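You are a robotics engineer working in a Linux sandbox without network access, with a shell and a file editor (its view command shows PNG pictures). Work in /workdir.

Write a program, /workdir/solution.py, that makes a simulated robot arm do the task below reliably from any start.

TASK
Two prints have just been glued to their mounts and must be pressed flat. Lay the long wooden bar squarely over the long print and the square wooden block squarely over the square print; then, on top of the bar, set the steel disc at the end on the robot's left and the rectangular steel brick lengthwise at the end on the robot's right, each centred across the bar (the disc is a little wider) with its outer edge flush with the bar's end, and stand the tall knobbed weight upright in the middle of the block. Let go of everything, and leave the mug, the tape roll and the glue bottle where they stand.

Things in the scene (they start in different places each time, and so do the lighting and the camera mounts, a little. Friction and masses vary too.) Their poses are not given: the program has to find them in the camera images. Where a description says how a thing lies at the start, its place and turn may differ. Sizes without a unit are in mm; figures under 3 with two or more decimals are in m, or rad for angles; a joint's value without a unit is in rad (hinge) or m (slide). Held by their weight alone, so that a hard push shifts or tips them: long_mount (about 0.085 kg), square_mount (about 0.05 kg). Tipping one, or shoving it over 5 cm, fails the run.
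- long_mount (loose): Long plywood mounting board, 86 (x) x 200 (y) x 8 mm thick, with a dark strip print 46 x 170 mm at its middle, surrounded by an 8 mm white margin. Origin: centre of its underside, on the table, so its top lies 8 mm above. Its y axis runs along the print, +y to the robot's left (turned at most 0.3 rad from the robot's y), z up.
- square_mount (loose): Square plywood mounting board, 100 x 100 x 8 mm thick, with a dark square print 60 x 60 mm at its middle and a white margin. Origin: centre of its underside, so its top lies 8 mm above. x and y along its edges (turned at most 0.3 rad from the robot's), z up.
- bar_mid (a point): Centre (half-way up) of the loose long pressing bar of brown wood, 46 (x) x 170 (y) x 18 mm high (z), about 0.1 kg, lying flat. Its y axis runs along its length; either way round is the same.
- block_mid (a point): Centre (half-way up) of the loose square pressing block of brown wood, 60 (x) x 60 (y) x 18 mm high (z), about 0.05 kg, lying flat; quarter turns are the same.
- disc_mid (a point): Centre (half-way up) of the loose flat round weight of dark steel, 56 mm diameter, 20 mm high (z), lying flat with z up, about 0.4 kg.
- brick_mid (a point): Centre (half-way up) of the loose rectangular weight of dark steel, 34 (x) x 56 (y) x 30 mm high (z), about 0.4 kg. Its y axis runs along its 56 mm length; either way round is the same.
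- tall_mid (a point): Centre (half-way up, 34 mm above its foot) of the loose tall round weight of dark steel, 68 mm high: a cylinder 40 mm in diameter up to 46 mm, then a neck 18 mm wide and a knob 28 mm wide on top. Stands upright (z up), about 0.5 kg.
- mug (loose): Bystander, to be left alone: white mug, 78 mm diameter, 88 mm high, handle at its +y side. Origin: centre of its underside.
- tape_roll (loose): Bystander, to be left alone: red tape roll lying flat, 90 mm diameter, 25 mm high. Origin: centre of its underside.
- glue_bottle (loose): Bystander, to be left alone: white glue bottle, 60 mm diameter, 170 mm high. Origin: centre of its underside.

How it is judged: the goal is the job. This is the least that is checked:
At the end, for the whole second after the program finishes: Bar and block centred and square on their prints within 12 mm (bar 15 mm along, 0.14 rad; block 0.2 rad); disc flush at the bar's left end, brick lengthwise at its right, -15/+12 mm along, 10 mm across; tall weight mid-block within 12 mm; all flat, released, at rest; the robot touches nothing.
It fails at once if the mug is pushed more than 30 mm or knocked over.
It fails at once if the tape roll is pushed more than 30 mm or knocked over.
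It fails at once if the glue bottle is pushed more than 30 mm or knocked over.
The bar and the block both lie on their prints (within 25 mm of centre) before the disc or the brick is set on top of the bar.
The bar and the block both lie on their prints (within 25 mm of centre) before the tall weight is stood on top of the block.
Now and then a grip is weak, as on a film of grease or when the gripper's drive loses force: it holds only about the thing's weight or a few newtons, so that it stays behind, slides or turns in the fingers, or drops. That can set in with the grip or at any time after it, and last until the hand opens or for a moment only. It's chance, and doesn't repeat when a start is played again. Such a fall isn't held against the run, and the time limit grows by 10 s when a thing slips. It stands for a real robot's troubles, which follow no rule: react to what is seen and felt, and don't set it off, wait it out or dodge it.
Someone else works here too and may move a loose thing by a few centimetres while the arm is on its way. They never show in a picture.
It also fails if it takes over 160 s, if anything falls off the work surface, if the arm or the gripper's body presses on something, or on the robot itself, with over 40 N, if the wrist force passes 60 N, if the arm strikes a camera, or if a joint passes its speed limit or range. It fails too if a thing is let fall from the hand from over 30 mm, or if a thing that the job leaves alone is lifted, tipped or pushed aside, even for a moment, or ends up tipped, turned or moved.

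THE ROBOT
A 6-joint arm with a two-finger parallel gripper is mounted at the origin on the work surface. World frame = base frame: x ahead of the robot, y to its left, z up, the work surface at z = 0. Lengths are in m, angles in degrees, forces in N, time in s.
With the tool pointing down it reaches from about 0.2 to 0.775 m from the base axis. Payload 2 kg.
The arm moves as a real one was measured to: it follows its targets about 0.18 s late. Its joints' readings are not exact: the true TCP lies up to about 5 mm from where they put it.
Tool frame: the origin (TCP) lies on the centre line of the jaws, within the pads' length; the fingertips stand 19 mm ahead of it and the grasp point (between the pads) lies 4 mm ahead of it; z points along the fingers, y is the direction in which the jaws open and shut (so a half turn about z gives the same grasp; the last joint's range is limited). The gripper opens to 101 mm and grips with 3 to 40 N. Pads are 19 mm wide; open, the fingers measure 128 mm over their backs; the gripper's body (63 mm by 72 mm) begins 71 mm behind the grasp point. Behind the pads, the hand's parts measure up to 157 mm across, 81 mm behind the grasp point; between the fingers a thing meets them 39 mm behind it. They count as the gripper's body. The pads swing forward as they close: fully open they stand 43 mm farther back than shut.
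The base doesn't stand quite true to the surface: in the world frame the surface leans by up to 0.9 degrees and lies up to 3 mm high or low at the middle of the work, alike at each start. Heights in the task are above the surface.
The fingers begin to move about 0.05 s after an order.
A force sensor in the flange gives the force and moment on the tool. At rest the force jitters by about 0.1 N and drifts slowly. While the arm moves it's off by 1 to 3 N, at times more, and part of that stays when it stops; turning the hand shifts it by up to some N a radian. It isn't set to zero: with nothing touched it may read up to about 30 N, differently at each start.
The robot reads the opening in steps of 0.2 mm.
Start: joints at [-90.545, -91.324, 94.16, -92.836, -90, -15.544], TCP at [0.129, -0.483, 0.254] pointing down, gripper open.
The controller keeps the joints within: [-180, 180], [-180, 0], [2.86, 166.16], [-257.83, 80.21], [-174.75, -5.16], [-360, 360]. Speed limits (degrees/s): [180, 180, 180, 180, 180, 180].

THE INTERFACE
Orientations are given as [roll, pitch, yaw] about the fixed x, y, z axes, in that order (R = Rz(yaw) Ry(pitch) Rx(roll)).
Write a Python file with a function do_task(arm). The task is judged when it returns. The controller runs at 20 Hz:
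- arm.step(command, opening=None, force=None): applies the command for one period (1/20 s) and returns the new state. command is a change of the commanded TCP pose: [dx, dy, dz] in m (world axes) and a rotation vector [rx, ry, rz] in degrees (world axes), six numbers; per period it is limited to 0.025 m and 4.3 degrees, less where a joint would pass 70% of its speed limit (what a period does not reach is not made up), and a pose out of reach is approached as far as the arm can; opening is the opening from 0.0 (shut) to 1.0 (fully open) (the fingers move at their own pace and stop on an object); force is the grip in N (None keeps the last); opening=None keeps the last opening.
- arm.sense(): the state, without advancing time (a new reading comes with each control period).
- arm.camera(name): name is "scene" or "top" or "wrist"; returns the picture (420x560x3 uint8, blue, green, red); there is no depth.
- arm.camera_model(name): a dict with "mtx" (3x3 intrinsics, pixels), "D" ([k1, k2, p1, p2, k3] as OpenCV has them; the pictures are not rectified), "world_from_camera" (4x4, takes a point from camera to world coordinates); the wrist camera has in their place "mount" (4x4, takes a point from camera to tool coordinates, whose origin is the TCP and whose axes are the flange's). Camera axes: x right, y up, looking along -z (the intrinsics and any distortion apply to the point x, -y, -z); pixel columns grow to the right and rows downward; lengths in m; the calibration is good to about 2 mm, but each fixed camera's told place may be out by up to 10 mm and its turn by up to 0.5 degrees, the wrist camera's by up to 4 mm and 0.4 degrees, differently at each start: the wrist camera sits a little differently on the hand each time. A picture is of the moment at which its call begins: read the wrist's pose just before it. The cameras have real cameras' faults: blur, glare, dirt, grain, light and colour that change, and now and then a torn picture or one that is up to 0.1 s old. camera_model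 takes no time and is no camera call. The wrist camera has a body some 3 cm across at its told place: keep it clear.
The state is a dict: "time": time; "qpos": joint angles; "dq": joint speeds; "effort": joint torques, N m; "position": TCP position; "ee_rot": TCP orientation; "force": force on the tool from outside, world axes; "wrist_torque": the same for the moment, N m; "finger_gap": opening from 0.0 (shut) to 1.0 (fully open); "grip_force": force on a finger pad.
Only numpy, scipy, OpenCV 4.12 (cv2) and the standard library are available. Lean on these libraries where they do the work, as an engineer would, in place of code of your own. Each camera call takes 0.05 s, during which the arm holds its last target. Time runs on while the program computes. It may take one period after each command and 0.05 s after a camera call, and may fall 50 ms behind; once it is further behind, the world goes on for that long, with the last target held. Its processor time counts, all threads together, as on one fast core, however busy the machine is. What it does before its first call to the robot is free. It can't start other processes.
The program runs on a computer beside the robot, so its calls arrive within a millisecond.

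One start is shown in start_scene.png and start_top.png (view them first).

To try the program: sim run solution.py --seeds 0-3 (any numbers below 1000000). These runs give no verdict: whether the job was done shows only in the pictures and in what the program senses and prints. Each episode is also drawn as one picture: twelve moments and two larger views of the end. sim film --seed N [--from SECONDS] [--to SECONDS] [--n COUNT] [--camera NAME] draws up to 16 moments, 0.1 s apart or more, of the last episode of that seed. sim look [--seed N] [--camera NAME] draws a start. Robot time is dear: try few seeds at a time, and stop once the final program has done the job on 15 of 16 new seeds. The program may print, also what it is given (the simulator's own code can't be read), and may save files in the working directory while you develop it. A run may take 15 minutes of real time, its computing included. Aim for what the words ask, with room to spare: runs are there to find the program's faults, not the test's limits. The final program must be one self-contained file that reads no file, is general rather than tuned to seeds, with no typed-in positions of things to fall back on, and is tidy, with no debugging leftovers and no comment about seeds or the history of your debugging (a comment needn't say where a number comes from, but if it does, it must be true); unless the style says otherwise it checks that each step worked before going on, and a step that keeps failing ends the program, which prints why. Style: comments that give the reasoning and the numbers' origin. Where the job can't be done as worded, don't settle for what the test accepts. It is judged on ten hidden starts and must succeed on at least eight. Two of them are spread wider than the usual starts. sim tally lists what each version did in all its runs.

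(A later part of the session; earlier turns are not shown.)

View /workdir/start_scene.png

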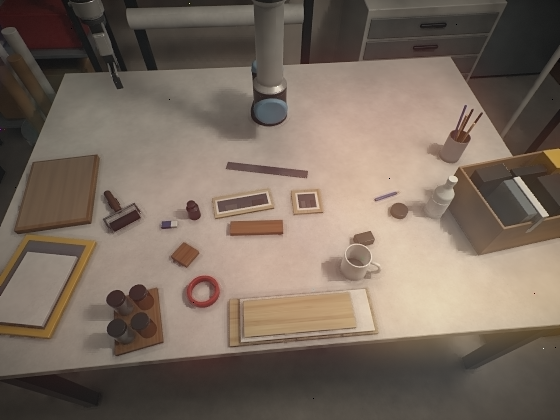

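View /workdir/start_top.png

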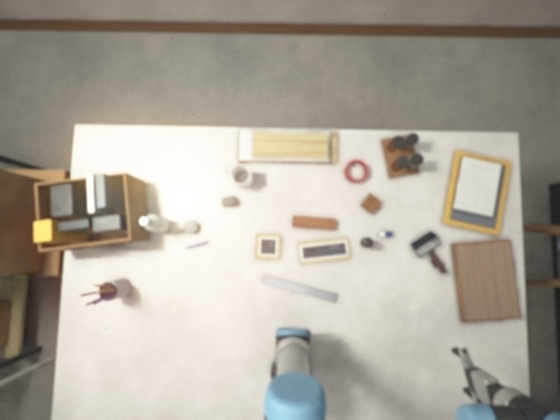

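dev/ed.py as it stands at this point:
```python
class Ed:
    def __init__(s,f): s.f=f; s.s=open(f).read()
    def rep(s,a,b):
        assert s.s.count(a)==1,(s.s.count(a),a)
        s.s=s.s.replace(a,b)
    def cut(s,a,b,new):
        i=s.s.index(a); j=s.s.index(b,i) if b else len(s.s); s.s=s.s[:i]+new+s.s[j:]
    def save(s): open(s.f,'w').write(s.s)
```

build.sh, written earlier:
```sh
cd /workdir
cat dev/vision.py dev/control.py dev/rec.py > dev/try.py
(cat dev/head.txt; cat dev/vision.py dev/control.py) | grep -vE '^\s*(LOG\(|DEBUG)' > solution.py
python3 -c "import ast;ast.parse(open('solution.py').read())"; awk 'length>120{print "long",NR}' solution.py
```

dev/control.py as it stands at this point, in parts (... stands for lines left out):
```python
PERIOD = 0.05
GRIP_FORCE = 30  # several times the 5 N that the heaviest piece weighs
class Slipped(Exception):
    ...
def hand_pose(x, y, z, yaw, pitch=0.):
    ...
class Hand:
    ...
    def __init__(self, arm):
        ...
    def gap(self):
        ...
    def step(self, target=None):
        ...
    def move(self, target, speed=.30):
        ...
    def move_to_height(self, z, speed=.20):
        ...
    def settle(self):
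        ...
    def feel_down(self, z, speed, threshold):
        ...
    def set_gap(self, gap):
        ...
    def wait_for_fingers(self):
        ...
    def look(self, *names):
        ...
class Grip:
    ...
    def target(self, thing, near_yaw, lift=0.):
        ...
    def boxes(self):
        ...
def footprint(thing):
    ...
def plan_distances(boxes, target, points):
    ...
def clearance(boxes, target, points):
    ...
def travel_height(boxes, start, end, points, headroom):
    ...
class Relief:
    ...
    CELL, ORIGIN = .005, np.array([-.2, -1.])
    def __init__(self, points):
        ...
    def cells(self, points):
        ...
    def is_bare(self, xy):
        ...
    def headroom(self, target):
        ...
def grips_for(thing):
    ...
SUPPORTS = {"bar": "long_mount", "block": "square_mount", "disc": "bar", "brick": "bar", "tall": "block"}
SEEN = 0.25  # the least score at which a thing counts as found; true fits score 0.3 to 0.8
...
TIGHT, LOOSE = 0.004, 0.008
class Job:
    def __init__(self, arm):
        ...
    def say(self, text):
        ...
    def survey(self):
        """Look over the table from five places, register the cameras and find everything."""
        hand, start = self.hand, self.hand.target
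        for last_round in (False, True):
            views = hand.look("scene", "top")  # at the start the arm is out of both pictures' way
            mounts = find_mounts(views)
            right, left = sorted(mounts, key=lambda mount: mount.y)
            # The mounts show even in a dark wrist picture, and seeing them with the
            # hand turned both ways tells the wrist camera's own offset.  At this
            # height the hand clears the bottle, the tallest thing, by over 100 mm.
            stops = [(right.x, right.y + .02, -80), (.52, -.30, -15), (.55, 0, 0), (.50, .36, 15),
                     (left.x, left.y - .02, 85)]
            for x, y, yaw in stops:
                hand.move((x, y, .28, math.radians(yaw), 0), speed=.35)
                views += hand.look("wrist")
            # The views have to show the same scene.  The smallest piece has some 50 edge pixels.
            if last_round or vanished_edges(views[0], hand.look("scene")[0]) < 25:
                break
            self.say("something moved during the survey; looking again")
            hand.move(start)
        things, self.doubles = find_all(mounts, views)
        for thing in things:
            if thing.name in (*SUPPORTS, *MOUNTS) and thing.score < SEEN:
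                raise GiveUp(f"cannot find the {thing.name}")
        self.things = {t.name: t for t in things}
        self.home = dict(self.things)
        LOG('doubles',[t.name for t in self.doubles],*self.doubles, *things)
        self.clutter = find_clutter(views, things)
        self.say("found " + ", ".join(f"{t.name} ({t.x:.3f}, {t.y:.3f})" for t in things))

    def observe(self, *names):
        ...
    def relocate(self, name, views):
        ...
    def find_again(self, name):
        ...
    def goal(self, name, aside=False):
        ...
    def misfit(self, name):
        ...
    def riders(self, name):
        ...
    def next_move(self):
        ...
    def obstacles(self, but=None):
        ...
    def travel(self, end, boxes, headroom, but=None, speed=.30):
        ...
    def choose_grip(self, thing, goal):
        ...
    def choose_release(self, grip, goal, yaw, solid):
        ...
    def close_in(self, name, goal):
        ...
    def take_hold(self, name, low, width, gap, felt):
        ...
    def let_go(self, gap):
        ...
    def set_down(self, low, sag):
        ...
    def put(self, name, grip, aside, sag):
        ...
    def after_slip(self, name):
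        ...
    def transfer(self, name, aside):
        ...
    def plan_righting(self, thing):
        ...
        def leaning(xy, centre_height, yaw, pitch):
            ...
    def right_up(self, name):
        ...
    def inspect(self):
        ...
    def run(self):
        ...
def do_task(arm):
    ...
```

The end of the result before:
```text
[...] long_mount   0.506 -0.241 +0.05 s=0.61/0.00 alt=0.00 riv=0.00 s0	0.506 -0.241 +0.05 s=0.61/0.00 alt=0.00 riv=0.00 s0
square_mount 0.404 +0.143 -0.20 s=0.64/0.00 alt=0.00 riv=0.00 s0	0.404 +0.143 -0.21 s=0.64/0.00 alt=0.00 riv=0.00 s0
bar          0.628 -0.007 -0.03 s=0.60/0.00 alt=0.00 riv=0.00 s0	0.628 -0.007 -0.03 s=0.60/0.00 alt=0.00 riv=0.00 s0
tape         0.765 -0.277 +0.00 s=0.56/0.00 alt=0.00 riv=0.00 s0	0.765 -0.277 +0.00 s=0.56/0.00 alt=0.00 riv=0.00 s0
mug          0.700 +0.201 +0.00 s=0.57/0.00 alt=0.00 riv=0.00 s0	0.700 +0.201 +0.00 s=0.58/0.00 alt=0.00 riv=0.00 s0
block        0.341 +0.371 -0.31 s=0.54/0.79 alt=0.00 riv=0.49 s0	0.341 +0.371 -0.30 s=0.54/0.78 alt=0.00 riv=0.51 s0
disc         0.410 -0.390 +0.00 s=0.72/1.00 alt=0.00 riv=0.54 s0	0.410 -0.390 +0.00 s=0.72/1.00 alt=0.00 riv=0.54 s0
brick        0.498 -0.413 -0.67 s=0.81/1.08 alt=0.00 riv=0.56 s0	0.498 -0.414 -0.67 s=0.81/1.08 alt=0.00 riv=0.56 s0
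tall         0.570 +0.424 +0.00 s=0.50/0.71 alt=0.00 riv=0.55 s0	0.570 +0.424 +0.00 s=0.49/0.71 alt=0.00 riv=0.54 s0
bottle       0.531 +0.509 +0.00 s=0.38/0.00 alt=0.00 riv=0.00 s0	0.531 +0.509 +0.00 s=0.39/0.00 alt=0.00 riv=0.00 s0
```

```bash
cd /workdir; python3 - <<'E'
import sys; sys.path.insert(0,'dev')
from ed import Ed
e=Ed('dev/control.py')
e.rep("hand.move((x, y, .28, math.radians(yaw), 0), speed=.35)","hand.move((np.clip(x, .33, .62), y, .28, math.radians(yaw), 0), speed=.35)  # well within reach")
e.save()
E
bash dev/build.sh; for s in 364 312 334 317; do sim run dev/try.py --seeds $s | sed 's/np.float64//g' | cut -c1-380; done
```

```text
seed 364: ran (89.39 s, 4.54 s of it while the program computed)
  peaks (forces smoothed over 0.04 s; joint_speed as a share of its limit): {'wrist_N': 11.45, 'joint_speed': 0.59}
  printed:
             doubles ['mug', 'bottle'] (285.9,669.0,0,0.000 s0.36) (305.1,653.5,0,0.000 s0.17) (449.1,99.9,0,-0.191 s0.60) (514.0,-109.8,0,-0.163 s0.62) (563.7,54.5,0,0.047 s0.50) (719.7,-197.7,0,0.000 s0.61) (731.2,223.1,0,0.000 s0.45) (514.6,-385.7,0,-0.256 s0.53) (560.1,417.1,0,0.000 s0.69) (403.1,252.8,0,-1.497 s0.50) (520.2,-238.4,0,0.000 s0.51) (549.5,504.0,0,0.000 s0.26)
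      12.0 s  found long_mount (0.449, 0.100), square_mount (0.514, -0.110), bar (0.564, 0.055), tape (0.720, -0.198), mug (0.731, 0.223), block (0.515, -0.386), disc (0.560, 0.417), brick (0.403, 0.253), tall (0.520, -0.238), bottle (0.550, 0.504)
             bar (563.7,54.5,0,0.047 s0.50) (563.5,54.7,0,0.047 s0.61) (563.5,54.7,0,0.047 s0.61)
             bar (563.5,54.7,0,0.047 s0.61) (563.4,54.7,0,0.046 s0.59) (563.4,54.7,0,0.046 s0.59)
             grip Grip(turn=1.5707963267948966, width=(0.046), gap=(0.064), height=0.015203510351035105) 1.6181114555418281 0.03
             long_mount (449.1,99.9,0,-0.191 s0.60) (449.3,100.2,0,-0.195 s0.45) (449.3,100.2,0,-0.195 s0.45)
             contact 0.5
             bar (449.3,100.2,8,-0.195 s0.00) (448.3,100.6,8,-0.194 s0.50) (447.9,100.7,8,-0.189 s0.50)
             long_mount (449.3,100.2,0,-0.195 s0.45) (449.4,100.3,0,-0.191 s0.48) (449.4,100.3,0,-0.191 s0.48)
      26.9 s  set the bar down, 1.2 mm from its goal
             block (514.6,-385.7,0,-0.256 s0.53) (513.6,-386.2,0,-0.269 s0.51) (513.3,-386.3,0,-0.276 s0.51)
             block (513.6,-386.2,0,-0.269 s0.51) (513.3,-386.8,0,-0.275 s0.45) (513.3,-386.9,0,-0.275 s0.45)
             grip Grip(turn=1.5707963267948966, width=(0.06), gap=(0.078), height=0.010790947666195193) 1.315283071794256 0.03
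             square_mount (514.0,-109.8,0,-0.163 s0.62) (514.1,-110.1,0,-0.164 s0.49) (514.1,-110.2,0,-0.164 s0.49)
             contact -3.2
             block (514.1,-110.1,8,-0.164 s0.00) (513.9,-108.8,8,-0.166 s0.43) (513.9,-108.6,8,-0.163 s0.43)
             square_mount (514.1,-110.1,0,-0.164 s0.49) (514.2,-109.8,0,-0.162 s0.50) (514.2,-109.7,0,-0.162 s0.50)
      42.2 s  set the block down, 1.0 mm from its goal
             disc (560.1,417.1,0,0.000 s0.69) (559.9,417.0,0,0.000 s0.69) (559.9,417.0,0,0.000 s0.69)
             disc (559.9,417.0,0,0.000 s0.69) (559.4,417.4,0,0.000 s0.71) (559.4,417.5,0,0.000 s0.72)
             grip Grip(turn=5.235987755982989, width=(0.056), gap=(0.074), height=0.012063932107496464) -1.0471975511965974 0.012756749277379777
             bar (448.3,100.6,8,-0.194 s0.50) (448.6,100.7,8,-0.188 s0.63) (448.5,100.8,8,-0.187 s0.62)
             contact 0.4
             disc (459.2,156.7,26,-0.188 s0.00) (458.6,156.8,26,-0.188 s0.50) (458.4,156.7,26,-0.188 s0.50)
             bar (448.6,100.7,8,-0.188 s0.63) (448.9,100.7,8,-0.189 s0.67) (448.9,100.7,8,-0.189 s0.67)
      56.9 s  set the disc down, 1.1 mm from its goal
             brick (403.1,252.8,0,-1.497 s0.50) (402.6,253.0,0,-1.493 s0.50) (404.6,252.9,0,-1.514 s0.52)
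             brick (402.6,253.0,0,-1.493 s0.50) (402.4,252.6,0,-1.464 s0.53) (403.0,252.6,0,-1.482 s0.55)
             grip Grip(turn=1.5707963267948966, width=(0.034), gap=(0.052000000000000005), height=0.01781386138613861) 0.07387906417483281 0.01272685927622974
             bar (448.9,100.7,8,-0.189 s0.67) (449.2,100.9,8,-0.194 s0.57) (449.2,100.8,8,-0.193 s0.57)
             contact 0.5
             brick (438.2,44.9,26,-0.194 s0.00) (437.2,46.3,26,-0.182 s0.36) (442.8,45.5,26,-0.193 s0.38)
             bar (449.2,100.9,8,-0.194 s0.57) (448.2,99.7,8,-0.185 s0.46) (448.3,99.8,8,-0.185 s0.46)
      72.0 s  set the brick down, 2.7 mm from its goal
             tall (520.2,-238.4,0,0.000 s0.51) (520.0,-238.7,0,0.000 s0.48) (520.0,-238.7,0,0.000 s0.48)
             tall (520.0,-238.7,0,0.000 s0.48) (519.8,-238.8,0,0.000 s0.52) (519.8,-238.9,0,0.000 s0.52)
             grip Grip(turn=1.3089969389957472, width=(0.04), gap=(0.057999999999999996), height=0.038000000000000006) 1.3089969389957472 0.03
             block (513.9,-108.8,8,-0.166 s0.43) (514.4,-109.1,8,-0.163 s0.53) (514.3,-109.1,8,-0.166 s0.52)
             contact 0.6
             tall (514.4,-109.1,26,-0.163 s0.00) (514.2,-108.8,26,-0.163 s0.43) (514.2,-108.7,26,-0.163 s0.43)
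             block (514.4,-109.1,8,-0.163 s0.53) (514.0,-108.6,8,-0.163 s0.45) (513.9,-108.6,8,-0.161 s0.45)
      84.8 s  set the tall down, 0.3 mm from its goal
             long_mount (449.4,100.3,0,-0.191 s0.48) (449.3,99.7,0,-0.191 s0.46) (449.3,99.6,0,-0.191 s0.46)
             square_mount (514.2,-109.8,0,-0.162 s0.50) (514.3,-109.6,0,-0.162 s0.53) (514.3,-109.6,0,-0.162 s0.53)
             bar (448.2,99.7,8,-0.185 s0.46) (448.5,100.1,8,-0.191 s0.54) (448.5,100.1,8,-0.191 s0.54)
             block (514.0,-108.6,8,-0.163 s0.45) (514.8,-108.8,8,-0.158 s0.53) (514.8,-108.9,8,-0.158 s0.53)
             disc (458.6,156.8,26,-0.188 s0.50) (458.0,157.1,26,-0.188 s0.42) (457.9,157.3,26,-0.188 s0.41)
             brick (437.2,46.3,26,-0.182 s0.36) (437.1,46.6,26,-0.198 s0.35) (437.1,46.7,26,-0.200 s0.35)
             tall (514.2,-108.8,26,-0.163 s0.43) (514.2,-108.9,26,-0.163 s0.47) (514.2,-108.9,26,-0.163 s0.47)
      87.8 s  done; off by bar 0.9, block 0.9, disc 1.6, brick 2.5, tall 0.6 mm
    saved run 9
seed 364 drawn, picture: /workdir/pics/film_34_364.png
1 run
seed 312: ran (154.25 s, 4.35 s of it while the program computed)
  peaks (forces smoothed over 0.04 s; joint_speed as a share of its limit): {'wrist_N': 12.86, 'joint_speed': 0.59}; upsets: ['bar was moved 31 mm at 14.4 s']
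  printed:
             doubles ['mug', 'mug', 'bottle', 'bottle'] (558.4,-440.1,0,0.000 s0.25) (293.6,669.4,0,0.000 s0.37) (307.9,656.7,0,0.000 s0.18) (278.3,692.6,0,0.000 s0.13) (491.0,90.0,0,-0.286 s0.62) (502.7,-182.3,0,0.066 s0.60) (646.1,-106.1,0,-0.011 s0.49) (757.8,-238.1,0,0.000 s0.53) (710.6,197.0,0,0.000 s0.38) (499.0,-472.5,0,-0.290 s0.44) (628.3,260.1,0,0.000 s0.57) (417.0,-3
      11.7 s  found long_mount (0.491, 0.090), square_mount (0.503, -0.182), bar (0.646, -0.106), tape (0.758, -0.238), mug (0.711, 0.197), block (0.499, -0.472), disc (0.628, 0.260), brick (0.417, -0.361), tall (0.394, 0.382), bottle (0.531, 0.469)
             bar (646.1,-106.1,0,-0.011 s0.49) (644.5,-103.1,0,-0.024 s0.11) (614.9,-101.9,0,-0.012 s0.48)
      15.6 s  the bar is 31 mm from where it was
             bar (614.9,-101.9,0,-0.012 s0.48) (614.9,-102.0,0,-0.012 s0.58) (614.9,-102.0,0,-0.012 s0.58)
             grip Grip(turn=1.5707963267948966, width=(0.046), gap=(0.064), height=0.015203510351035105) 1.5584209113128829 0.026793364876104196
             long_mount (491.0,90.0,0,-0.286 s0.62) (490.9,89.8,0,-0.289 s0.47) (490.9,89.8,0,-0.289 s0.47)
             contact 0.4
             bar (490.9,89.8,8,-0.289 s0.00) (490.7,90.1,8,-0.291 s0.47) (490.6,90.1,8,-0.291 s0.47)
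             long_mount (490.9,89.8,0,-0.289 s0.47) (491.2,90.0,0,-0.288 s0.49) (491.2,90.0,0,-0.288 s0.49)
      26.0 s  set the bar down, 0.4 mm from its goal
             block (499.0,-472.5,0,-0.290 s0.44) (498.4,-472.8,0,-0.290 s0.48) (497.9,-472.9,0,-0.293 s0.49)
             block (498.4,-472.8,0,-0.290 s0.48) (498.3,-473.4,0,-0.287 s0.44) (498.2,-473.5,0,-0.288 s0.44)
             grip Grip(turn=1.5707963267948966, width=(0.06), gap=(0.078), height=0.010790947666195193) 1.2811715278936426 0.0
             square_mount (502.7,-182.3,0,0.066 s0.60) (502.6,-182.6,0,0.066 s0.52) (502.6,-182.6,0,0.066 s0.51)
             contact -3.1
             block (502.6,-182.6,8,0.066 s0.00) (502.5,-181.9,8,0.060 s0.36) (502.5,-181.8,8,0.058 s0.36)
             square_mount (502.6,-182.6,0,0.066 s0.52) (502.8,-182.3,0,0.063 s0.48) (502.8,-182.2,0,0.062 s0.48)
      42.9 s  set the block down, 0.4 mm from its goal
             disc (628.3,260.1,0,0.000 s0.57) (628.2,260.3,0,0.000 s0.66) (628.3,260.2,0,0.000 s0.66)
             disc (628.2,260.3,0,0.000 s0.66) (627.9,260.5,0,0.000 s0.61) (627.8,260.5,0,0.000 s0.63)
             grip Grip(turn=2.6179938779914944, width=(0.056), gap=(0.074), height=0.012063932107496464) 2.6179938779914944 0.014195298975294333
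             bar (490.7,90.1,8,-0.291 s0.47) (491.3,89.9,8,-0.292 s0.56) (491.4,89.9,8,-0.291 s0.55)
             contact 0.5
             disc (507.8,144.5,26,-0.292 s0.00) (505.8,145.0,26,-0.292 s0.59) (505.4,145.0,26,-0.292 s0.60)
             bar (491.3,89.9,8,-0.292 s0.56) (491.1,90.1,8,-0.289 s0.50) (491.0,90.1,8,-0.290 s0.50)
      55.8 s  set the disc down, 1.5 mm from its goal
             brick (417.0,-361.5,0,-0.863 s0.58) (417.0,-361.5,0,-0.857 s0.59) (416.9,-361.6,0,-0.855 s0.59)
             brick (417.0,-361.5,0,-0.857 s0.59) (417.3,-361.5,0,-0.863 s0.46) (417.0,-361.3,0,-0.864 s0.47)
             grip Grip(turn=3.141592653589793, width=(0.056), gap=(0.074), height=0.012063932107496464) 2.2790080115955056 0.03
             bar (491.1,90.1,8,-0.289 s0.50) (491.4,90.0,8,-0.285 s0.50) (491.4,89.8,8,-0.286 s0.50)
             contact 0.4
             brick (475.4,35.3,26,-0.285 s0.00) (475.1,35.8,26,-0.277 s0.53) (475.0,35.8,26,-0.279 s0.52)
             bar (491.4,90.0,8,-0.285 s0.50) (491.3,89.6,8,-0.283 s0.45) (491.3,89.6,8,-0.283 s0.45)
      70.8 s  set the brick down, 0.9 mm from its goal
             tall (393.5,382.3,0,0.000 s0.48) (393.8,382.3,0,0.000 s0.51) (393.8,382.3,0,0.000 s0.51)
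             tall (393.8,382.3,0,0.000 s0.51) (393.9,382.3,0,0.000 s0.52) (393.9,382.2,0,0.000 s0.52)
             grip Grip(turn=2.8797932657906435, width=(0.04), gap=(0.057999999999999996), height=0.038000000000000006) 2.8797932657906435 0.03
      77.1 s  the tall slipped out of the fingers
             tall ((0.83), 'lying', (0.38), (0.391), 0.0, (0.57)) ((0.79), '', (0.394), (0.383), 0.0, (0.53)) ((0.79), '', (0.394), (0.383), 0.0, (0.53)) ((0.55), 'lying', (0.389), (0.386), 0.0, (0.37))
      79.5 s  found the tall again at (0.380, 0.391) lying
             tall (380.2,390.7,0,1.052 s0.57) (380.2,390.7,0,1.053 s0.57) (380.2,390.7,0,1.054 s0.57)
             tall (380.2,390.7,0,1.053 s0.57) (380.3,390.7,0,1.053 s0.58) (380.3,390.7,0,1.053 s0.58)
      90.0 s  the jaws shut to 36 mm on the tall, not 40
             tall ((0.78), 'lying', (0.381), (0.391), 0.0, (0.53)) ((0.75), '', (0.394), (0.383), 0.0, (0.5)) ((0.74), '', (0.394), (0.383), 0.0, (0.5)) ((0.56), 'lying', (0.388), (0.386), 0.0, (0.37))
      93.8 s  found the tall again at (0.381, 0.391) lying
             tall (380.5,391.1,0,1.054 s0.53) (380.5,391.2,0,1.055 s0.53) (380.5,391.1,0,1.055 s0.53)
             tall (380.5,391.2,0,1.055 s0.53) (380.6,391.2,0,1.056 s0.54) (380.6,391.2,0,1.056 s0.55)
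     104.6 s  the jaws shut to 36 mm on the tall, not 40
             tall ((0.79), 'lying', (0.381), (0.392), 0.0, (0.55)) ((0.79), 'lying', (0.381), (0.392), 0.0, (0.54)) ((0.75), '', (0.395), (0.383), 0.0, (0.51)) ((0.75), '', (0.395), (0.383), 0.0, (0.51))
     108.5 s  found the tall again at (0.381, 0.392) lying
             tall (381.0,391.6,0,1.051 s0.55) (381.0,391.6,0,1.052 s0.54) (380.8,391.7,0,1.052 s0.54)
             tall (381.0,391.6,0,1.052 s0.54) (381.1,391.7,0,1.053 s0.55) (381.2,391.6,0,1.054 s0.55)
     119.2 s  the jaws shut to 36 mm on the tall, not 40
             tall ((0.77), 'lying', (0.382), (0.392), 0.0, (0.52)) ((0.73), '', (0.395), (0.384), 0.0, (0.48)) ((0.72), '', (0.395), (0.384), 0.0, (0.47)) ((0.52), 'lying', (0.39), (0.387), 0.0, (0.36))
     123.0 s  found the tall again at (0.382, 0.392) lying
             tall (381.5,391.9,0,1.049 s0.52) (381.5,391.9,0,1.048 s0.52) (379.6,393.0,0,1.048 s0.53)
             tall (381.5,391.9,0,1.048 s0.52) (381.6,392.0,0,1.048 s0.55) (381.6,392.0,0,1.049 s0.55)
     133.8 s  the jaws shut to 36 mm on the tall, not 40
             tall ((0.77), 'lying', (0.382), (0.392), 0.0, (0.52)) ((0.73), '', (0.396), (0.384), 0.0, (0.48)) ((0.72), '', (0.395), (0.384), 0.0, (0.48)) ((0.58), 'lying', (0.39), (0.388), 0.0, (0.37))
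     137.7 s  found the tall again at (0.382, 0.392) lying
             tall (382.1,392.2,0,1.051 s0.52) (381.9,392.3,0,1.052 s0.51) (382.0,392.3,0,1.053 s0.51)
             tall (381.9,392.3,0,1.052 s0.51) (382.0,392.3,0,1.052 s0.53) (382.0,392.3,0,1.052 s0.53)
     148.4 s  the jaws shut to 36 mm on the tall, not 40
             tall ((0.77), 'lying', (0.383), (0.393), 0.0, (0.52)) ((0.77), 'lying', (0.383), (0.393), 0.0, (0.52)) ((0.75), '', (0.396), (0.385), 0.0, (0.5)) ((0.74), '', (0.396), (0.385), 0.0, (0.49))
     152.3 s  found the tall again at (0.383, 0.393) lying
     152.8 s  stopping: the tall is still not in place after six tries
    saved run 10
seed 312 drawn, picture: /workdir/pics/film_35_312.png
1 run
seed 334: ran (90.92 s, 7.32 s of it while the program computed)
  peaks (forces smoothed over 0.04 s; joint_speed as a share of its limit): {'wrist_N': 10.29, 'joint_speed': 0.59}; upsets: ['bar was moved 20 mm at 18.0 s']
  printed:
             doubles ['mug'] (290.1,664.2,0,0.000 s0.24) (468.3,81.5,0,-0.108 s0.58) (442.0,-241.9,0,0.299 s0.56) (669.4,-23.5,0,-0.129 s0.63) (677.7,-290.4,0,0.000 s0.49) (741.8,264.6,0,0.000 s0.36) (605.9,-386.4,0,0.669 s0.70) (490.7,492.8,0,0.000 s0.69) (541.9,355.5,0,0.145 s0.61) (485.5,-414.2,0,0.000 s0.43) (368.4,555.0,0,0.000 s0.32)
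      11.2 s  found long_mount (0.468, 0.082), square_mount (0.442, -0.242), bar (0.669, -0.023), tape (0.678, -0.290), mug (0.742, 0.265), block (0.606, -0.386), disc (0.491, 0.493), brick (0.542, 0.356), tall (0.485, -0.414), bottle (0.368, 0.555)
             bar (669.4,-23.5,0,-0.129 s0.63) (671.2,-24.3,0,-0.134 s0.03) (677.9,-41.5,0,-0.125 s0.59)
      19.3 s  the bar is 20 mm from where it was
             bar (677.9,-41.5,0,-0.125 s0.59) (677.9,-41.3,0,-0.126 s0.59) (677.9,-41.3,0,-0.126 s0.59)
             grip Grip(turn=1.5707963267948966, width=(0.046), gap=(0.064), height=0.015203510351035105) 1.4460964067282696 0.03
             long_mount (468.3,81.5,0,-0.108 s0.58) (468.3,82.4,0,-0.116 s0.41) (468.2,82.4,0,-0.116 s0.41)
             contact 0.4
             bar (468.3,82.4,8,-0.116 s0.00) (468.4,82.5,8,-0.120 s0.62) (468.4,82.5,8,-0.120 s0.62)
             long_mount (468.3,82.4,0,-0.116 s0.41) (468.7,82.4,0,-0.110 s0.43) (468.7,82.4,0,-0.110 s0.43)
      29.7 s  set the bar down, 0.8 mm from its goal
             block (605.9,-386.4,0,0.669 s0.70) (604.9,-386.0,0,0.669 s0.68) (604.9,-385.9,0,0.670 s0.68)
             block (604.9,-386.0,0,0.669 s0.68) (604.9,-385.9,0,0.669 s0.64) (604.9,-385.9,0,0.668 s0.64)
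             grip Grip(turn=1.5707963267948966, width=(0.06), gap=(0.078), height=0.010790947666195193) 2.2394452853947255 0.022934793874743908
             square_mount (442.0,-241.9,0,0.299 s0.56) (441.8,-241.4,0,0.297 s0.41) (441.8,-241.3,0,0.297 s0.41)
             contact 0.3
             block (441.8,-241.4,8,0.297 s0.00) (441.8,-240.9,8,0.294 s0.58) (441.8,-240.8,8,0.294 s0.58)
             square_mount (441.8,-241.4,0,0.297 s0.41) (441.9,-241.1,0,0.299 s0.36) (441.9,-241.1,0,0.299 s0.36)
      43.0 s  set the block down, 0.3 mm from its goal
             disc (490.7,492.8,0,0.000 s0.69) (490.2,493.0,0,0.000 s0.74) (490.1,493.1,0,0.000 s0.74)
             disc (490.2,493.0,0,0.000 s0.74) (490.2,493.2,0,0.000 s0.66) (490.2,493.3,0,0.000 s0.66)
             grip Grip(turn=1.5707963267948966, width=(0.056), gap=(0.074), height=0.012063932107496464) 1.5707963267948963 0.03
             bar (468.4,82.5,8,-0.120 s0.62) (468.1,82.3,8,-0.119 s0.56) (468.0,82.3,8,-0.119 s0.56)
             contact 0.3
             disc (474.8,138.9,26,-0.119 s0.00) (474.6,139.2,26,-0.119 s0.51) (474.6,139.2,26,-0.119 s0.51)
             bar (468.1,82.3,8,-0.119 s0.56) (468.1,82.3,8,-0.119 s0.54) (468.1,82.3,8,-0.119 s0.55)
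      58.0 s  set the disc down, 0.4 mm from its goal
             brick (541.9,355.5,0,0.145 s0.61) (541.4,355.6,0,0.140 s0.61) (541.4,355.6,0,0.140 s0.60)
             brick (541.4,355.6,0,0.140 s0.61) (541.6,355.5,0,0.147 s0.65) (541.6,355.5,0,0.146 s0.65)
             grip Grip(turn=1.5707963267948966, width=(0.034), gap=(0.052000000000000005), height=0.01781386138613861) 1.7160918039722355 0.03
             bar (468.1,82.3,8,-0.119 s0.54) (468.3,82.2,8,-0.119 s0.53) (468.3,82.2,8,-0.119 s0.53)
             contact 0.2
             brick (461.5,25.7,26,-0.119 s0.00) (460.4,24.8,26,-0.093 s0.44) (461.3,24.7,26,-0.113 s0.42)
             bar (468.3,82.2,8,-0.119 s0.53) (468.2,82.0,8,-0.118 s0.56) (468.2,82.0,8,-0.117 s0.56)
      72.8 s  set the brick down, 1.5 mm from its goal
             tall (485.5,-414.2,0,0.000 s0.43) (485.5,-413.5,0,0.000 s0.42) (485.5,-413.5,0,0.000 s0.42)
             tall (485.5,-413.5,0,0.000 s0.42) (485.5,-413.5,0,0.000 s0.52) (485.5,-413.5,0,0.000 s0.52)
             grip Grip(turn=1.5707963267948966, width=(0.04), gap=(0.057999999999999996), height=0.038000000000000006) 1.5707963267948966 0.03
             block (441.8,-240.9,8,0.294 s0.58) (442.2,-240.8,8,0.287 s0.55) (442.3,-241.2,8,0.288 s0.57)
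             contact 0.4
             tall (442.2,-240.8,26,0.287 s0.00) (441.9,-240.5,26,0.287 s0.43) (441.9,-240.4,26,0.287 s0.43)
             block (442.2,-240.8,8,0.287 s0.55) (442.1,-240.8,8,0.289 s0.51) (442.1,-241.2,8,0.289 s0.54)
      86.1 s  set the tall down, 0.4 mm from its goal
             long_mount (468.7,82.4,0,-0.110 s0.43) (468.8,80.9,0,-0.108 s0.47) (468.8,80.9,0,-0.108 s0.47)
             square_mount (441.9,-241.1,0,0.299 s0.36) (442.3,-242.0,0,0.300 s0.41) (442.3,-242.0,0,0.299 s0.42)
             bar (468.2,82.0,8,-0.118 s0.56) (467.9,81.9,8,-0.116 s0.48) (467.8,81.9,8,-0.117 s0.48)
             block (442.1,-240.8,8,0.289 s0.51) (441.5,-241.2,8,0.294 s0.45) (441.5,-241.7,8,0.298 s0.48)
             disc (474.6,139.2,26,-0.119 s0.51) (475.4,138.0,26,-0.119 s0.55) (475.6,137.8,26,-0.119 s0.56)
             brick (460.4,24.8,26,-0.093 s0.44) (461.9,24.8,26,-0.110 s0.42) (462.5,24.9,26,-0.117 s0.42)
             tall (441.9,-240.5,26,0.287 s0.43) (442.1,-241.0,26,0.287 s0.44) (442.1,-240.9,26,0.287 s0.45)
      89.3 s  done; off by bar 1.3, block 1.1, disc 1.1, brick 0.7, tall 0.5 mm
    saved run 11
seed 334 drawn, picture: /workdir/pics/film_36_334.png
1 run
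seed 317: ran (105.2 s, 6.4 s of it while the program computed)
  peaks (forces smoothed over 0.04 s; joint_speed as a share of its limit): {'wrist_N': 9.07, 'joint_speed': 0.59}; upsets: ['bar was moved 32 mm at 32.0 s']
  printed:
      11.9 s  something moved during the survey; looking again
             doubles ['mug'] (295.2,670.2,0,0.000 s0.32) (547.7,-108.4,0,0.186 s0.69) (641.4,239.2,0,-0.118 s0.62) (706.4,32.9,0,-0.125 s0.61) (711.9,-194.2,0,0.000 s0.61) (716.0,352.9,0,0.000 s0.46) (464.6,-235.1,0,0.058 s0.60) (430.6,386.3,0,0.000 s0.64) (606.9,-277.5,0,1.558 s0.63) (521.5,455.0,0,0.000 s0.46) (613.8,527.1,0,0.000 s0.48)
      26.6 s  found long_mount (0.548, -0.108), square_mount (0.641, 0.239), bar (0.706, 0.033), tape (0.712, -0.194), mug (0.716, 0.353), block (0.465, -0.235), disc (0.431, 0.386), brick (0.607, -0.277), tall (0.522, 0.455), bottle (0.614, 0.527)
             bar (706.4,32.9,0,-0.125 s0.61) (705.8,33.0,0,-0.128 s0.05) (718.1,63.7,0,-0.127 s0.67)
      33.3 s  the bar is 33 mm from where it was
             bar (718.1,63.7,0,-0.127 s0.67) (718.0,64.0,0,-0.125 s0.59) (718.0,64.0,0,-0.125 s0.59)
             grip Grip(turn=1.5707963267948966, width=(0.046), gap=(0.064), height=0.015203510351035105) 1.444121561924538 0.03
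             long_mount (547.7,-108.4,0,0.186 s0.69) (547.9,-108.0,0,0.186 s0.52) (547.9,-107.9,0,0.186 s0.52)
             contact 0.4
             bar (547.9,-108.0,8,0.186 s0.00) (548.2,-108.2,8,0.183 s0.61) (548.0,-107.9,8,0.182 s0.62)
             long_mount (547.9,-108.0,0,0.186 s0.52) (548.1,-107.9,0,0.186 s0.52) (548.1,-107.9,0,0.186 s0.52)
      43.7 s  set the bar down, 0.3 mm from its goal
             block (464.6,-235.1,0,0.058 s0.60) (464.5,-235.5,0,0.058 s0.61) (464.5,-235.5,0,0.059 s0.61)
             block (464.5,-235.5,0,0.058 s0.61) (464.5,-235.9,0,0.061 s0.57) (464.5,-235.9,0,0.062 s0.57)
             grip Grip(turn=1.5707963267948966, width=(0.06), gap=(0.078), height=0.010790947666195193) 1.6292322164688926 0.011139507603490107
             square_mount (641.4,239.2,0,-0.118 s0.62) (641.2,239.4,0,-0.122 s0.50) (641.1,239.4,0,-0.123 s0.50)
             contact 0.7
             block (641.2,239.4,8,-0.122 s0.00) (641.7,239.8,8,-0.122 s0.65) (641.8,239.9,8,-0.121 s0.65)
             square_mount (641.2,239.4,0,-0.122 s0.50) (641.3,239.5,0,-0.120 s0.44) (641.3,239.5,0,-0.120 s0.43)
      57.1 s  set the block down, 0.6 mm from its goal
             disc (430.6,386.3,0,0.000 s0.64) (430.4,386.1,0,0.000 s0.70) (430.6,385.9,0,0.000 s0.71)
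             disc (430.4,386.1,0,0.000 s0.70) (430.6,386.0,0,0.000 s0.75) (430.7,385.9,0,0.000 s0.76)
             grip Grip(turn=2.356194490192345, width=(0.056), gap=(0.074), height=0.012063932107496464) 2.3561944901923453 0.02771308353676332
             bar (548.2,-108.2,8,0.183 s0.61) (547.9,-107.9,8,0.189 s0.59) (547.7,-107.9,8,0.193 s0.58)
             contact 0.5
             disc (537.2,-52.0,26,0.189 s0.00) (537.0,-51.9,26,0.189 s0.57) (537.0,-51.9,26,0.189 s0.57)
             bar (547.9,-107.9,8,0.189 s0.59) (547.3,-108.2,8,0.190 s0.58) (547.1,-108.2,8,0.190 s0.57)
      71.1 s  set the disc down, 0.6 mm from its goal
             brick (606.9,-277.5,0,1.558 s0.63) (606.6,-277.5,0,1.559 s0.64) (606.6,-277.5,0,1.561 s0.63)
             brick (606.6,-277.5,0,1.559 s0.64) (606.5,-277.9,0,1.548 s0.66) (606.5,-277.9,0,1.547 s0.66)
             grip Grip(turn=0.0, width=(0.056), gap=(0.074), height=0.012063932107496464) 1.5579854314061463 0.02237741905755867
             bar (547.3,-108.2,8,0.190 s0.58) (547.5,-108.0,8,0.189 s0.65) (547.5,-108.0,8,0.189 s0.65)
             contact 0.4
             brick (558.2,-164.0,26,0.189 s0.00) (559.0,-163.9,26,0.188 s0.57) (558.9,-163.9,26,0.189 s0.58)
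             bar (547.5,-108.0,8,0.189 s0.65) (547.5,-108.2,8,0.190 s0.56) (547.4,-107.4,8,0.190 s0.56)
      85.3 s  set the brick down, 0.7 mm from its goal
             tall (521.5,455.0,0,0.000 s0.46) (521.2,454.8,0,0.000 s0.44) (521.2,454.8,0,0.000 s0.44)
             tall (521.2,454.8,0,0.000 s0.44) (521.2,454.9,0,0.000 s0.52) (521.3,454.9,0,0.000 s0.52)
             grip Grip(turn=4.974188368183839, width=(0.04), gap=(0.057999999999999996), height=0.038000000000000006) -1.3089969389957474 0.010731692900572458
             block (641.7,239.8,8,-0.122 s0.65) (641.7,240.0,8,-0.134 s0.56) (641.7,239.9,8,-0.137 s0.55)
             contact 4.6
             tall (641.7,240.0,26,-0.134 s0.00) (641.6,240.1,26,-0.134 s0.45) (641.6,240.2,26,-0.134 s0.45)
             block (641.7,240.0,8,-0.134 s0.56) (641.5,239.9,8,-0.142 s0.52) (641.5,239.8,8,-0.144 s0.51)
     100.3 s  set the tall down, 0.3 mm from its goal
             long_mount (548.1,-107.9,0,0.186 s0.52) (548.0,-108.0,0,0.186 s0.53) (548.0,-108.1,0,0.186 s0.53)
             square_mount (641.3,239.5,0,-0.120 s0.44) (641.5,238.7,0,-0.119 s0.47) (641.4,238.6,0,-0.119 s0.47)
             bar (547.5,-108.2,8,0.190 s0.56) (547.6,-108.4,8,0.186 s0.49) (547.5,-108.3,8,0.186 s0.49)
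             block (641.5,239.9,8,-0.142 s0.52) (641.8,239.7,8,-0.134 s0.48) (641.9,239.7,8,-0.133 s0.49)
             disc (537.0,-51.9,26,0.189 s0.57) (537.3,-52.0,26,0.189 s0.47) (537.4,-52.0,26,0.189 s0.47)
             brick (559.0,-163.9,26,0.188 s0.57) (559.2,-163.9,26,0.183 s0.54) (559.2,-163.9,26,0.182 s0.53)
             tall (641.6,240.1,26,-0.134 s0.45) (641.9,240.0,26,-0.134 s0.38) (642.0,240.0,26,-0.134 s0.38)
     103.6 s  done; off by bar 0.5, block 1.1, disc 0.5, brick 1.2, tall 0.3 mm
    saved run 12
seed 317 drawn, picture: /workdir/pics/film_37_317.png
1 run
```

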